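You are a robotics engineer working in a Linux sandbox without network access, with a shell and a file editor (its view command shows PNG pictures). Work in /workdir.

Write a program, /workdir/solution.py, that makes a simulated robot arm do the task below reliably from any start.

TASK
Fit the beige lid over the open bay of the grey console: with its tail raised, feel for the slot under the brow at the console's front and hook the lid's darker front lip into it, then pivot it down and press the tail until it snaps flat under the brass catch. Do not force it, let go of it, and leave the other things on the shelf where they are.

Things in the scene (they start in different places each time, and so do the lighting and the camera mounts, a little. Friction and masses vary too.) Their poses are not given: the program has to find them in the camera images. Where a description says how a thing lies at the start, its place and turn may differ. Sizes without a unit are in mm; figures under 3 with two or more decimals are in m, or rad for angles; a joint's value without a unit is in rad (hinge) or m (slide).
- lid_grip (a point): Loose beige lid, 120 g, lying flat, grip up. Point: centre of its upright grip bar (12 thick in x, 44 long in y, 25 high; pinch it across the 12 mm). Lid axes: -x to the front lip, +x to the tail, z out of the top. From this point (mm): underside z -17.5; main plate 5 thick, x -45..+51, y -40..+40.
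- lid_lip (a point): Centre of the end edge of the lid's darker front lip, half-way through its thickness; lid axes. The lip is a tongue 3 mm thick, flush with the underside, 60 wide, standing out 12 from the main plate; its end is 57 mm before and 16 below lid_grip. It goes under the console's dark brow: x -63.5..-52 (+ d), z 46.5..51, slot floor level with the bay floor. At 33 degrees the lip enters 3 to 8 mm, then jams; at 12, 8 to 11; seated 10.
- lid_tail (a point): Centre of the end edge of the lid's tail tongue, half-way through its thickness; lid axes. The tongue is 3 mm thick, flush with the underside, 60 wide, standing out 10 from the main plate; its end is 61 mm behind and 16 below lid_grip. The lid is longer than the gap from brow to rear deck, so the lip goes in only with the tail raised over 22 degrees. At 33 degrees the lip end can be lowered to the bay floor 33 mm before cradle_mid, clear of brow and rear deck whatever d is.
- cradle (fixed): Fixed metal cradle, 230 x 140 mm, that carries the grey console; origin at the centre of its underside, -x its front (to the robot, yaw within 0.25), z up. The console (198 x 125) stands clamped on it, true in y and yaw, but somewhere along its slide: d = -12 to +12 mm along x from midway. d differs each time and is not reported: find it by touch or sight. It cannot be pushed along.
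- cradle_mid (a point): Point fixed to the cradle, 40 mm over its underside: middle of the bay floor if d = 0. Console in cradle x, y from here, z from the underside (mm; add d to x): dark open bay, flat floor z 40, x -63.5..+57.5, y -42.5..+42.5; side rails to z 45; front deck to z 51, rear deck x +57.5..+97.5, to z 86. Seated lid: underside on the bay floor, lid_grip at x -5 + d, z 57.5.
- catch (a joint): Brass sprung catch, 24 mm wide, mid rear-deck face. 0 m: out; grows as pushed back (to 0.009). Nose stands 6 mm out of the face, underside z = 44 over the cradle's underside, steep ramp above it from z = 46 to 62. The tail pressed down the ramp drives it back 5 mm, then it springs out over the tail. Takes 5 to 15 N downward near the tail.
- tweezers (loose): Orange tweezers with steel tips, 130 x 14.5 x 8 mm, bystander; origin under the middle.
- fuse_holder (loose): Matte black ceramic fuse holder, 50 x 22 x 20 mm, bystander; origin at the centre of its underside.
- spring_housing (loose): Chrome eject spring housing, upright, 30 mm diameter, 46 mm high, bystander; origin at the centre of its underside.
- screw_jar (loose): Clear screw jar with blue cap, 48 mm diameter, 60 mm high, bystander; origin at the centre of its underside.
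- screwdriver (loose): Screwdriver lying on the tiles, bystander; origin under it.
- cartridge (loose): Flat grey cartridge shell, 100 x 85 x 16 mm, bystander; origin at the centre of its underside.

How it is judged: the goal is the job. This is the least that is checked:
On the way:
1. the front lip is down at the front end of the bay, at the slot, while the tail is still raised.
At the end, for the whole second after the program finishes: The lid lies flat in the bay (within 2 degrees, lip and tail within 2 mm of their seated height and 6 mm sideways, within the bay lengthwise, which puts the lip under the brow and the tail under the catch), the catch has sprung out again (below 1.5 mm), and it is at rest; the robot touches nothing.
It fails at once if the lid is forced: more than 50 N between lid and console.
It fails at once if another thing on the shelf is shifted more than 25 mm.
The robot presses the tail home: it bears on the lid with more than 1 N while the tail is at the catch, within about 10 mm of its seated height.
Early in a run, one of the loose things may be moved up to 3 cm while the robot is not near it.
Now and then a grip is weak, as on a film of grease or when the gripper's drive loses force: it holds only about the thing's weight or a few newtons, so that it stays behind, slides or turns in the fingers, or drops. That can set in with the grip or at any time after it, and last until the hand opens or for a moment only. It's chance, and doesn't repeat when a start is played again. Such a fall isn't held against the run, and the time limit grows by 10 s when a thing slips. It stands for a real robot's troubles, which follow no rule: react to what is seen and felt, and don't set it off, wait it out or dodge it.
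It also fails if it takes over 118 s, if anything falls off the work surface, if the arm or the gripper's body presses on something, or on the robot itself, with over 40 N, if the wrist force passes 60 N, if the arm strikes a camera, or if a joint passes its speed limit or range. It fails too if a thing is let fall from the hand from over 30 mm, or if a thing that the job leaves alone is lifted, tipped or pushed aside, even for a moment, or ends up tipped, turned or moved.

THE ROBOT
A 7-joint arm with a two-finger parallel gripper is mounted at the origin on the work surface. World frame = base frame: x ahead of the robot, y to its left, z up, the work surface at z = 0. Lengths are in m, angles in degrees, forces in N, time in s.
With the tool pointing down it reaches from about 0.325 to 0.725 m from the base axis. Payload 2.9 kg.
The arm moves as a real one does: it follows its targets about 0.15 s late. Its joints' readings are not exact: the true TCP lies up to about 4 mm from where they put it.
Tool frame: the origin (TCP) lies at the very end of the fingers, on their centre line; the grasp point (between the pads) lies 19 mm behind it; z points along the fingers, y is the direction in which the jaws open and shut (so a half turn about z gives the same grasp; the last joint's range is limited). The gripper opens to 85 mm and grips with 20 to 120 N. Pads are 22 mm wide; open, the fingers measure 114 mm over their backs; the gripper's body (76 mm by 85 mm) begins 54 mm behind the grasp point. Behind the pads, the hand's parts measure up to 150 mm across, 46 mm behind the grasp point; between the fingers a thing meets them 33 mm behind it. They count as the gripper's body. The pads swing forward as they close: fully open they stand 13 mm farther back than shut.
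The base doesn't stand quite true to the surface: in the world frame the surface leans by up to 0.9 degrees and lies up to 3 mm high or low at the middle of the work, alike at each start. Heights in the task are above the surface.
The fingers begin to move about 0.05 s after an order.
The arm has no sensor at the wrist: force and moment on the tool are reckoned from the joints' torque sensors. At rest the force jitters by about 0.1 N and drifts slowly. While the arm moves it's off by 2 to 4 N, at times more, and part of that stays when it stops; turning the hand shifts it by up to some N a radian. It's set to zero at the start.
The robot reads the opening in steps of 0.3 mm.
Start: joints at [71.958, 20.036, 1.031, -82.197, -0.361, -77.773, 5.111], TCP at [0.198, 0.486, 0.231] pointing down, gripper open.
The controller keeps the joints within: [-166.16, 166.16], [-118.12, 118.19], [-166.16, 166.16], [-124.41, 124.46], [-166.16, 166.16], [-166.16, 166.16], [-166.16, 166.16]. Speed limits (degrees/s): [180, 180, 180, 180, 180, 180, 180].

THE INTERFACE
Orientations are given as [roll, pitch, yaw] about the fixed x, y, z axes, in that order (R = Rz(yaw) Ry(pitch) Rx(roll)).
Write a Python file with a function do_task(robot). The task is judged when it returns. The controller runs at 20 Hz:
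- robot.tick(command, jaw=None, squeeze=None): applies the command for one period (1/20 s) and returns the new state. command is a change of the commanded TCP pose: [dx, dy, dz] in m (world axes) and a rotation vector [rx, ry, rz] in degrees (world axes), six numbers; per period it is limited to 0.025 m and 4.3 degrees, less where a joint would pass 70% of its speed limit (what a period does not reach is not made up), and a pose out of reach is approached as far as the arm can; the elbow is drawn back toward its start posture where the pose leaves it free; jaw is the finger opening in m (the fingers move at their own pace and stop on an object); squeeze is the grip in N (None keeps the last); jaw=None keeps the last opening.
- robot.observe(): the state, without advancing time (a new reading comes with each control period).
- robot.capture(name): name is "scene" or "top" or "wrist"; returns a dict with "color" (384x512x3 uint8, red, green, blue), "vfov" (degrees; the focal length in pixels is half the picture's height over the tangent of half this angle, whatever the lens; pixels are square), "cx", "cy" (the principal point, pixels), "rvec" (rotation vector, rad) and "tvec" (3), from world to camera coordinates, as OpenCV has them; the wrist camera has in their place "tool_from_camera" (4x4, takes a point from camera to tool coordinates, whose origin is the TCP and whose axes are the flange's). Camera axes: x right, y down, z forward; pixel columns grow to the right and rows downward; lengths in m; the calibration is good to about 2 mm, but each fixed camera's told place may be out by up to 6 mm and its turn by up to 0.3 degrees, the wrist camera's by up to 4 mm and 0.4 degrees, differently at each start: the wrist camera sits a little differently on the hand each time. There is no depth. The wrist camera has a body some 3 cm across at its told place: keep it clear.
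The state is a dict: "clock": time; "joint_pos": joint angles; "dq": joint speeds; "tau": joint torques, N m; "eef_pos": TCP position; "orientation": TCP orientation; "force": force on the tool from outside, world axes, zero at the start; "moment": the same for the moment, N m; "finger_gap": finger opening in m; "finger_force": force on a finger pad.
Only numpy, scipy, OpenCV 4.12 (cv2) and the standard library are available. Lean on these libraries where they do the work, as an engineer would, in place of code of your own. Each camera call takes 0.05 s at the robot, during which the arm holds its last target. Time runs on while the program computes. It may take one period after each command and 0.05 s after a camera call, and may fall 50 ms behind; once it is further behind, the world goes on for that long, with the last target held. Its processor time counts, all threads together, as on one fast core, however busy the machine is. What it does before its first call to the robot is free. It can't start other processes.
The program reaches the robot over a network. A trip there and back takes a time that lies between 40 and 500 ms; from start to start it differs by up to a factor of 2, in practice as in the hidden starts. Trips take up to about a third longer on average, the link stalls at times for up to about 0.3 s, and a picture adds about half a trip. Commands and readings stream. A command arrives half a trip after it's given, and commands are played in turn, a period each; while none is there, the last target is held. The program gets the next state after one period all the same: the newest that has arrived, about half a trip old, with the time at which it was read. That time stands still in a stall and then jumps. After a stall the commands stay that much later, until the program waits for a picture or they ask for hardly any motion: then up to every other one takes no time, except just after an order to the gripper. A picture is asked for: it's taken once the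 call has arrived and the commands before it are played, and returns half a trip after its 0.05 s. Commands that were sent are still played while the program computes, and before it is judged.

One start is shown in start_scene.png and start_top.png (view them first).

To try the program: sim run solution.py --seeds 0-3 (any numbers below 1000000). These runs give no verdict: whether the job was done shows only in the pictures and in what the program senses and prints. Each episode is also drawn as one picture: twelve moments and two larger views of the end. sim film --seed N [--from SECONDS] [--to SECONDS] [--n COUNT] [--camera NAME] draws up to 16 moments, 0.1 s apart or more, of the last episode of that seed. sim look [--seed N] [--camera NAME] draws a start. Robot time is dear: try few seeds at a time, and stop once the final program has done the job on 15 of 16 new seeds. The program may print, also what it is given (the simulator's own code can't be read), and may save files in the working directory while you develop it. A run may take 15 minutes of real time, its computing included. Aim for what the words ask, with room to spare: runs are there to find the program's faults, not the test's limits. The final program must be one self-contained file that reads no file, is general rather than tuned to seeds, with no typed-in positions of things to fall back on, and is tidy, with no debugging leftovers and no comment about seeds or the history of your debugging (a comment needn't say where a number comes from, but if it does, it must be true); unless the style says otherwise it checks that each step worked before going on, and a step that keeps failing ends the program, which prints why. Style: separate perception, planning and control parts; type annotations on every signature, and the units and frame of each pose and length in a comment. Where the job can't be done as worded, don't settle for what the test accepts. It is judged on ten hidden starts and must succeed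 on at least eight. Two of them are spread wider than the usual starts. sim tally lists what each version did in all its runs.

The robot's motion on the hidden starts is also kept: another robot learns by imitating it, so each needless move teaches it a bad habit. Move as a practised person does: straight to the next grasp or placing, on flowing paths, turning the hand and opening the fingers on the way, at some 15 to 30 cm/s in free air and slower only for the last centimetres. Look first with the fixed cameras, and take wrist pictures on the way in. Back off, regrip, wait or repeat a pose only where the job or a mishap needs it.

View /workdir/start_scene.png

View /workdir/start_top.png

```bash
cd /workdir; ls -la; sim --help; sim run --help; sim look --help; sim film --help; python3 -V; nproc
```

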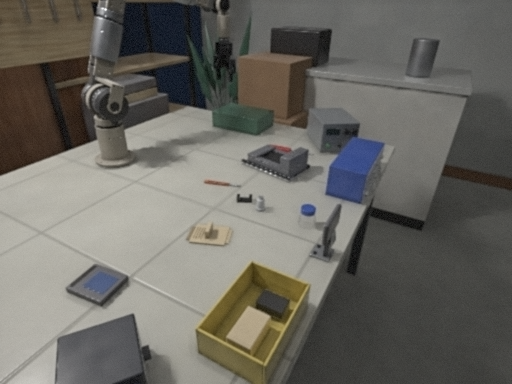

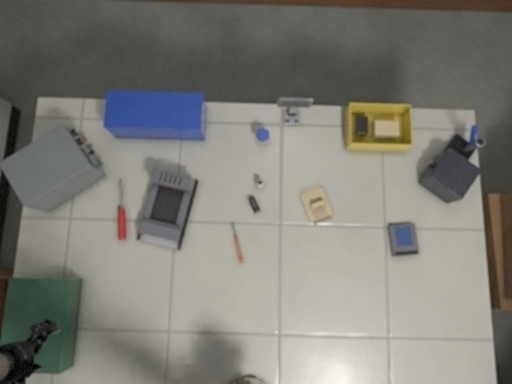

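```text
total 496
drwxr-xr-x  3 agent agent   4096 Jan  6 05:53 .
drwxr-xr-x 23 root  root    4096 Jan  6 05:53 ..
drwxr-xr-x  2 agent agent   4096 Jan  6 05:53 pics
-rw-r--r--  1 agent agent 268953 Jan  1  1970 start_scene.png
-rw-r--r--  1 agent agent 221272 Jan  1  1970 start_top.png
usage: sim [-h] {run,look,film,tally} ...

positional arguments:
  {run,look,film,tally}

options:
  -h, --help            show this help message and exit
usage: sim run [-h] [--seeds SEEDS] [--film] program

positional arguments:
  program

options:
  -h, --help     show this help message and exit
  --seeds SEEDS
  --film
usage: sim look [-h] [--seed SEED] [--camera CAMERA]

options:
  -h, --help       show this help message and exit
  --seed SEED
  --camera CAMERA
usage: sim film [-h] [--seed SEED] [--from START] [--to STOP] [--n N]
                [--camera CAMERA]

options:
  -h, --help       show this help message and exit
  --seed SEED
  --from START
  --to STOP
  --n N
  --camera CAMERA
Python 3.13.15
4
```

```bash
cd /workdir; for s in 0 1 2 3 4 5; do sim look --seed $s --camera top; done; sim look --seed 0 --camera wrist; sim look --seed 0; ls pics; sim tally; python3 -c "import cv2,scipy,numpy;print(cv2.__version__,scipy.__version__,numpy.__version__)"; python3 -c "import matplotlib"
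```

```text
picture: /workdir/pics/look_1.png
picture: /workdir/pics/look_2.png
picture: /workdir/pics/look_3.png
picture: /workdir/pics/look_4.png
picture: /workdir/pics/look_5.png
picture: /workdir/pics/look_6.png
picture: /workdir/pics/look_7.png
picture: /workdir/pics/look_8.png
look_1.png
look_2.png
look_3.png
look_4.png
look_5.png
look_6.png
look_7.png
look_8.png
no runs yet
4.12.0 1.16.1 2.3.5
Traceback (most recent call last):
  File "<string>", line 1, in <module>
    import matplotlib
ModuleNotFoundError: No module named 'matplotlib'
```

```bash
cd /workdir; python3 -c "
import cv2,numpy as np
ims=[cv2.imread(f'pics/look_{i}.png') for i in range(1,9)]
print([i.shape for i in ims])
cv2.imwrite('m.png',np.vstack([np.hstack(ims[0:3]),np.hstack(ims[3:6])]))
"
```

View /workdir/m.png

View /workdir/pics/look_7.png

```text
[(384, 512, 3), (384, 512, 3), (384, 512, 3), (384, 512, 3), (384, 512, 3), (384, 512, 3), (384, 512, 3), (384, 512, 3)]
```

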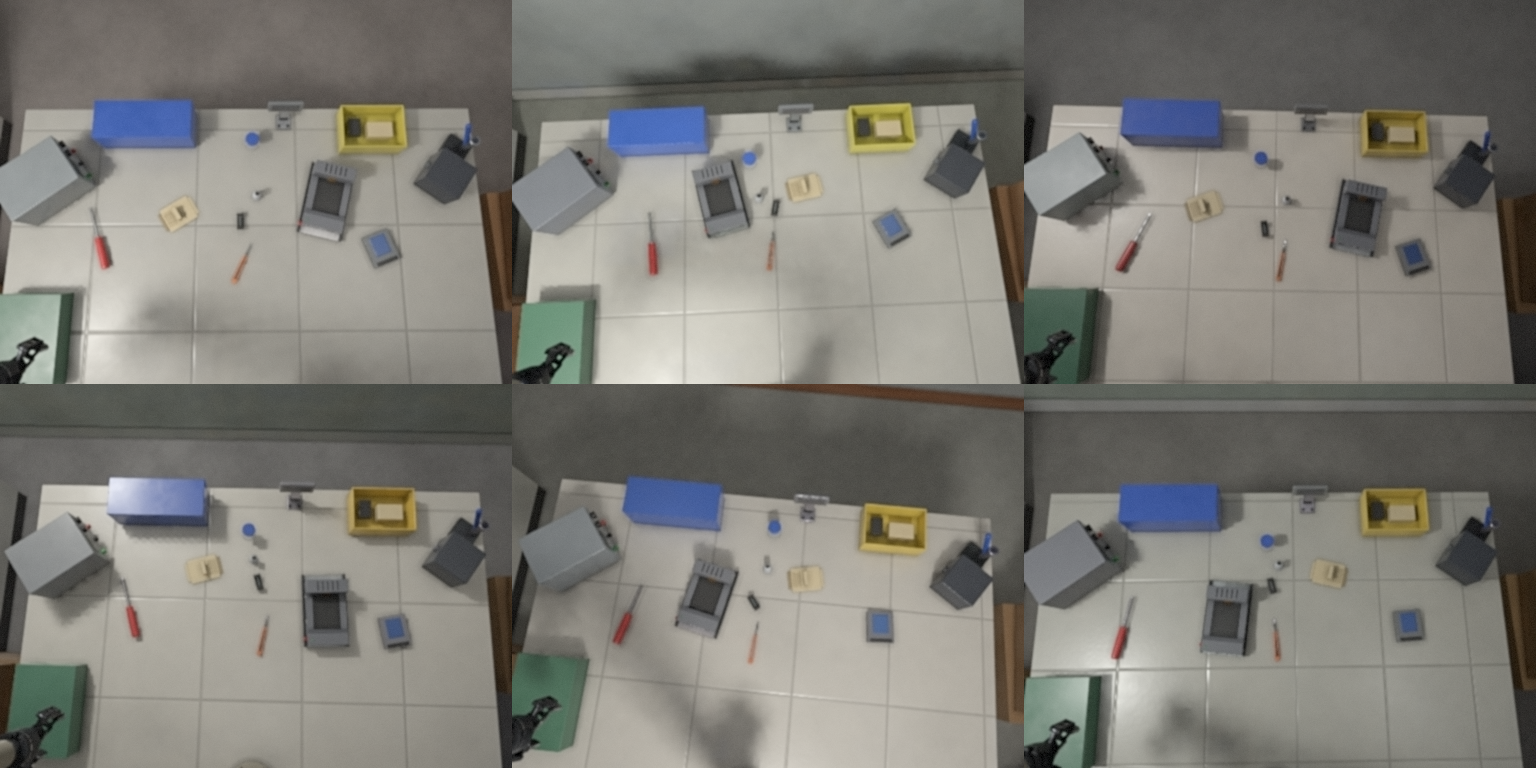

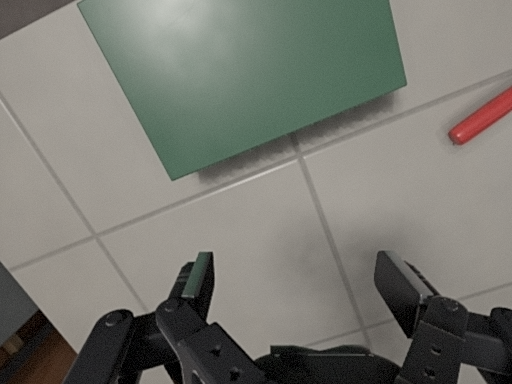

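```bash
cd /workdir; mkdir -p d; cat > probe.py <<'E'
import pickle,numpy as np,time,os
def do_task(robot):
    s=robot.observe(); print(s)
    out={}
    for n in ("top","scene","wrist"):
        c=robot.capture(n); out[n]=c
        print(n,{k:v for k,v in c.items() if k!='color'},robot.observe()['clock'])
    out['s']=robot.observe()
    k=len([f for f in os.listdir('/workdir/d') if f.startswith('p')])
    pickle.dump(out,open(f'/workdir/d/p{k}.pk','wb'))
E
sim run probe.py --seeds 0-1; ls d
```

```text
seed 0: ran (3.68 s)
  peaks (forces smoothed over 0.04 s; joint_speed as a share of its limit): {'wrist_N': 0.22, 'joint_speed': 0.0}
  printed:
    {'clock': 0.0, 'joint_pos': array([ 71.72107457,  20.04049676,   1.27559157, -82.20480542,
            -0.34176618, -77.67301124,   5.2238007 ]), 'dq': array([-0.53858354, -0.08545791, -0.15935343,  0.07753971, -0.04675884,
            0.19800642,  0.03527083]), 'tau': array([ 2.14531502e-01, -3.57972313e+01, -1.42378279e+00,  1.71430182e+01,
           -2.11006322e+00, -1.32400896e-01,  9.40146859e-03]), 'eef_pos': array([0.1977493 , 0.48711503, 0.23101869]), 'orientation': array([-1.79889449e+02, -7.68557872e-02,  6.77694016e+01]), 'force': array([0., 0., 0.]), 'moment': array([-0.00292986, -0.00189514, -0.00440697]), 'finger_force': 0.0, 'finger_gap': 0.08553999999999999}
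    top {'vfov': 54.77732284122314, 'cx': 254.68997674816478, 'cy': 193.95283511018474, 'rvec': array([ 2.10051964, -2.11782091,  0.2089206 ]), 'tvec': array([-0.01902089,  0.64505497,  1.06246349])} 0.5583
    scene {'vfov': 60.814390291330334, 'cx': 256.64918271016876, 'cy': 191.44243364216615, 'rvec': array([ 2.08225303,  0.50722977, -0.25976095]), 'tvec': array([-0.56368353, -0.12411963,  1.30015668])} 1.35
    wrist {'vfov': 68.95645246280839, 'cx': 260.259898286284, 'cy': 191.96757712371385, 'tool_from_camera': array([[ 5.63931083e-04, -9.48247253e-01, -3.17532405e-01,
             8.39374162e-02],
           [ 9.99999797e-01,  4.40921019e-04,  4.59256506e-04,
            -1.74796122e-02],
           [-2.95482009e-04, -3.17532600e-01,  9.48247310e-01,
            -1.42756589e-01],
           [ 0.00000000e+00,  0.00000000e+00,  0.00000000e+00,
             1.00000000e+00]])} 2.1333
seed 1: ran (3.39 s)
  peaks (forces smoothed over 0.04 s; joint_speed as a share of its limit): {'wrist_N': 0.22, 'joint_speed': 0.0}
  printed:
    {'clock': 0.0, 'joint_pos': array([ 71.72261726,  20.04191057,   1.27344014, -82.20634101,
            -0.34133039, -77.66893071,   5.22075145]), 'dq': array([-0.51976553, -0.03766691,  0.08616401,  0.18886611, -0.03060534,
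            0.10032627,  0.07213873]), 'tau': array([ 2.15901658e-01, -3.57870361e+01, -1.41888156e+00,  1.71551545e+01,
           -2.10098141e+00, -1.28485202e-01,  9.24183824e-03]), 'eef_pos': array([0.19775372, 0.4871231 , 0.23099658]), 'orientation': array([-1.79889628e+02, -7.79973401e-02,  6.77718846e+01]), 'force': array([0., 0., 0.]), 'moment': array([ 0.00434885, -0.00994996,  0.0029438 ]), 'finger_force': 0.0, 'finger_gap': 0.08553999999999999}
    top {'vfov': 54.77732284122314, 'cx': 254.68997674816478, 'cy': 193.95283511018474, 'rvec': array([ 2.0551296 , -2.14671566,  0.20850657]), 'tvec': array([0.01846972, 0.64048324, 1.08139072])} 0.4833
    scene {'vfov': 60.814390291330334, 'cx': 256.64918271016876, 'cy': 191.44243364216615, 'rvec': array([ 2.04068967,  0.49456873, -0.25676352]), 'tvec': array([-0.56857982, -0.11393402,  1.29730117])} 1.1667
    wrist {'vfov': 68.95645246280839, 'cx': 260.259898286284, 'cy': 191.96757712371385, 'tool_from_camera': array([[ 5.63931083e-04, -9.48247253e-01, -3.17532405e-01,
             8.39375890e-02],
           [ 9.99999797e-01,  4.40921019e-04,  4.59256506e-04,
            -1.74783753e-02],
           [-2.95482009e-04, -3.17532600e-01,  9.48247310e-01,
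            -1.42760670e-01],
           [ 0.00000000e+00,  0.00000000e+00,  0.00000000e+00,
             1.00000000e+00]])} 1.8833
2 run
p0.pk
p1.pk
```

```bash
cd /workdir; cat > v.py <<'E'
import pickle,cv2,numpy as np
def rect(c,z,x0=0.2,x1=0.85,y0=-0.5,y1=0.5,res=0.0007):
    f=192/np.tan(np.radians(c['vfov']/2)); K=np.array([[f,0,c['cx']],[0,f,c['cy']],[0,0,1]])
    X,Y=np.meshgrid(np.arange(x1,x0,-res),np.arange(y1,y0,-res),indexing='ij')
    P=np.stack([X,Y,np.full_like(X,z)],-1)@cv2.Rodrigues(c['rvec'])[0].T+c['tvec']
    uv=P@K.T; uv=(uv[...,:2]/uv[...,2:]).astype(np.float32)
    return cv2.remap(c['color'][...,::-1].copy(),uv[...,0],uv[...,1],cv2.INTER_CUBIC)
if __name__=='__main__':
  o=[]
  for k in (0,1):
    d=pickle.load(open(f'd/p{k}.pk','rb'))
    for n in ('top','scene'):
        c=d[n];R=cv2.Rodrigues(c['rvec'])[0];print(n,-R.T@c['tvec'])
    o.append(rect(d['top'],0,0.3,0.8))
  cv2.imwrite('m.png',np.vstack(o))
E
python3 v.py
```

View /workdir/m.png

```text
top [ 0.39632008 -0.02251735  1.19263958]
scene [ 1.02588708 -0.81041447  0.5568109 ]
top [ 0.41404836 -0.03286162  1.17165287]
scene [ 1.02268691 -0.78941847  0.59538404]
```

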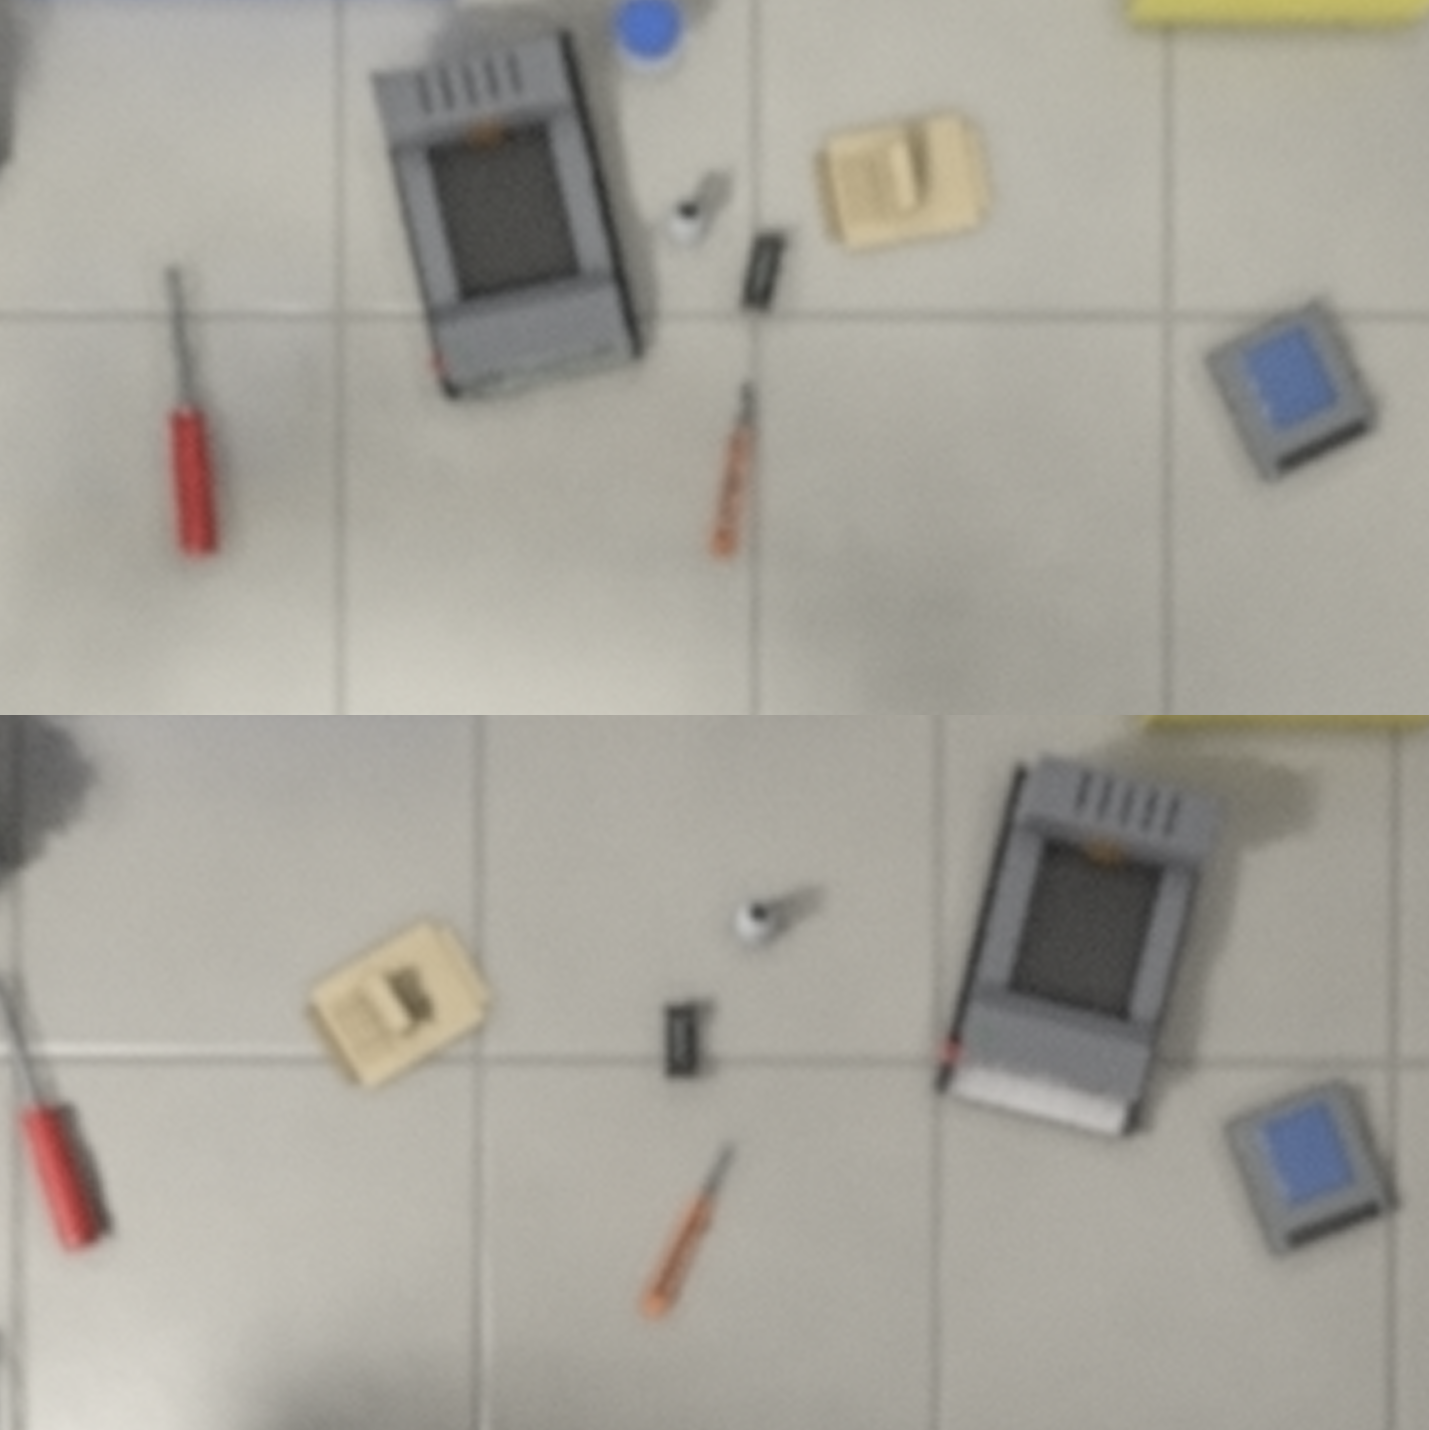

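```bash
cd /workdir; cat > base.py <<'E'
from __future__ import annotations
from dataclasses import dataclass
from typing import Any, Callable
import cv2, numpy as np
from scipy.spatial.transform import Rotation
cv2.setNumThreads(1)
MM=1e-3
def pose(p=(0,0,0),rpy=(0,0,0)):
    T=np.eye(4);T[:3,:3]=Rotation.from_euler('xyz',rpy,degrees=True).as_matrix();T[:3,3]=p;return T
def apply(T,P): return np.asarray(P)@T[:3,:3].T+T[:3,3]
inv=np.linalg.inv
class View:
    def __init__(s,shot,tool=None):
        f=shot['color'].shape[0]/2/np.tan(np.radians(shot['vfov'])/2)
        s.K=np.array([[f,0,shot['cx']],[0,f,shot['cy']],[0,0,1]]);s.image=shot['color']
        if tool is None:
            s.cw=np.eye(4);s.cw[:3,:3]=cv2.Rodrigues(np.asarray(shot['rvec']))[0];s.cw[:3,3]=shot['tvec']
        else: s.cw=inv(tool@shot['tool_from_camera'])
    def project(s,P):
        q=apply(s.cw,P)@s.K.T;return q[...,:2]/q[...,2:]
RES=0.0025;X0,Y0=0.2,-0.6
def plan_view(v,z):
    H=v.K@v.cw[:3]@np.array([[RES,0,X0],[0,RES,Y0],[0,0,z],[0,0,1]])
    return cv2.warpPerspective(v.image,H,(256,480),flags=cv2.INTER_LINEAR|cv2.WARP_INVERSE_MAP,borderMode=cv2.BORDER_REPLICATE).astype(np.float32)
def find_lid(v):
    im=plan_view(v,0.005);im/=np.median(im.reshape(-1,3),0)
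    im=cv2.GaussianBlur(im,(0,0),0.8)
    r,g,b=cv2.split(im)
    warm=(r-b)/(r+1e-3)
    m=((warm>0.13)&(warm<0.5)&(r>g)&(g>b)&(r>0.45)).astype(np.uint8)
    m=cv2.morphologyEx(m,cv2.MORPH_OPEN,np.ones((5,5),np.uint8))
    out=[]
    for c in cv2.findContours(m,cv2.RETR_EXTERNAL,cv2.CHAIN_APPROX_NONE)[0]:
        (cx,cy),(w,h),a=cv2.minAreaRect(c)
        if w<h:w,h,a=h,w,a+90
        if h<10: continue
        mo=cv2.moments(c)
        a=np.degrees(0.5*np.arctan2(2*mo['mu11'],mo['mu20']-mo['mu02']))
        e=abs(w*RES/0.118-1)+abs(h*RES/0.08-1)+abs(mo['m00']*RES**2/0.009-1)
        out.append((e,X0+cx*RES,Y0+cy*RES,a,w*RES,h*RES))
    return sorted(out)
def find_console(v):
    im=plan_view(v,0.045);im/=np.median(im.reshape(-1,3),0)
    g=im.max(2)
    u,w=np.meshgrid(np.arange(-42,43)*RES,np.arange(-32,33)*RES);best=[]
    for a in range(-27,28,3):
        c,s=np.cos(np.radians(a)),np.sin(np.radians(a));x=c*u+s*w;y=c*w-s*u
        t=np.where((abs(x)<0.055)&(abs(y)<0.0425),0.22,0.55).astype(np.float32)
        mask=((abs(x)<0.085)&(abs(y)<0.058)).astype(np.float32)
        sc=np.nan_to_num(cv2.matchTemplate(g,t,cv2.TM_CCOEFF_NORMED,mask=mask),posinf=0)
        _,mx,_,l=cv2.minMaxLoc(sc);best.append((mx,X0+(l[0]+42)*RES,Y0+(l[1]+32)*RES,a))
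    return max(best)
E
cat > t1.py <<'E'
from base import *
import pickle,time
c=pickle.load(open('d/p0.pk','rb'))['top']
for f in [f'pics/look_{i}.png' for i in range(1,7)]+['start_top.png']:
    c['color']=cv2.imread(f)[...,::-1].copy();v=View(c)
    t=time.time();print(f,np.round(find_lid(v)[:2],3).tolist(),np.round(find_console(v),3),time.time()-t)
E
python3 t1.py
```

```text
pics/look_1.png [[0.161, 0.6, 0.243, -61.885, 0.116, 0.078], [1.206, 0.802, -0.41, 88.221, 0.245, 0.07]] [  0.904   0.63   -0.24  -15.   ] 0.4313056468963623
pics/look_2.png [[0.27, 0.672, -0.13, -77.675, 0.112, 0.076], [1.281, 0.806, -0.403, 89.314, 0.235, 0.062]] [ 0.914  0.643  0.143 12.   ] 0.3928413391113281
pics/look_3.png [[0.567, 0.624, 0.239, -73.779, 0.107, 0.068], [1.105, 0.796, -0.404, 86.509, 0.237, 0.082]] [  0.889   0.575  -0.257 -15.   ] 0.44962167739868164
pics/look_4.png [[0.387, 0.693, 0.158, -78.554, 0.11, 0.073], [1.323, 0.805, -0.444, 87.481, 0.242, 0.065]] [ 0.854  0.535 -0.225 -3.   ] 0.4619908332824707
pics/look_5.png [[0.475, 0.798, -0.455, 76.529, 0.113, 0.068], [0.475, 0.648, -0.132, -87.251, 0.105, 0.07]] [  0.923   0.6     0.185 -21.   ] 0.5235738754272461
pics/look_6.png [[0.133, 0.662, -0.173, 73.597, 0.116, 0.079], [1.398, 0.805, -0.406, 87.903, 0.242, 0.065]] [ 0.903  0.525  0.163 -9.   ] 0.47684264183044434
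start_top.png [[0.317, 0.611, -0.207, 18.344, 0.112, 0.074], [1.41, 0.794, -0.424, 83.353, 0.23, 0.055]] [  0.917   0.625   0.27  -15.   ] 0.4517028331756592
```

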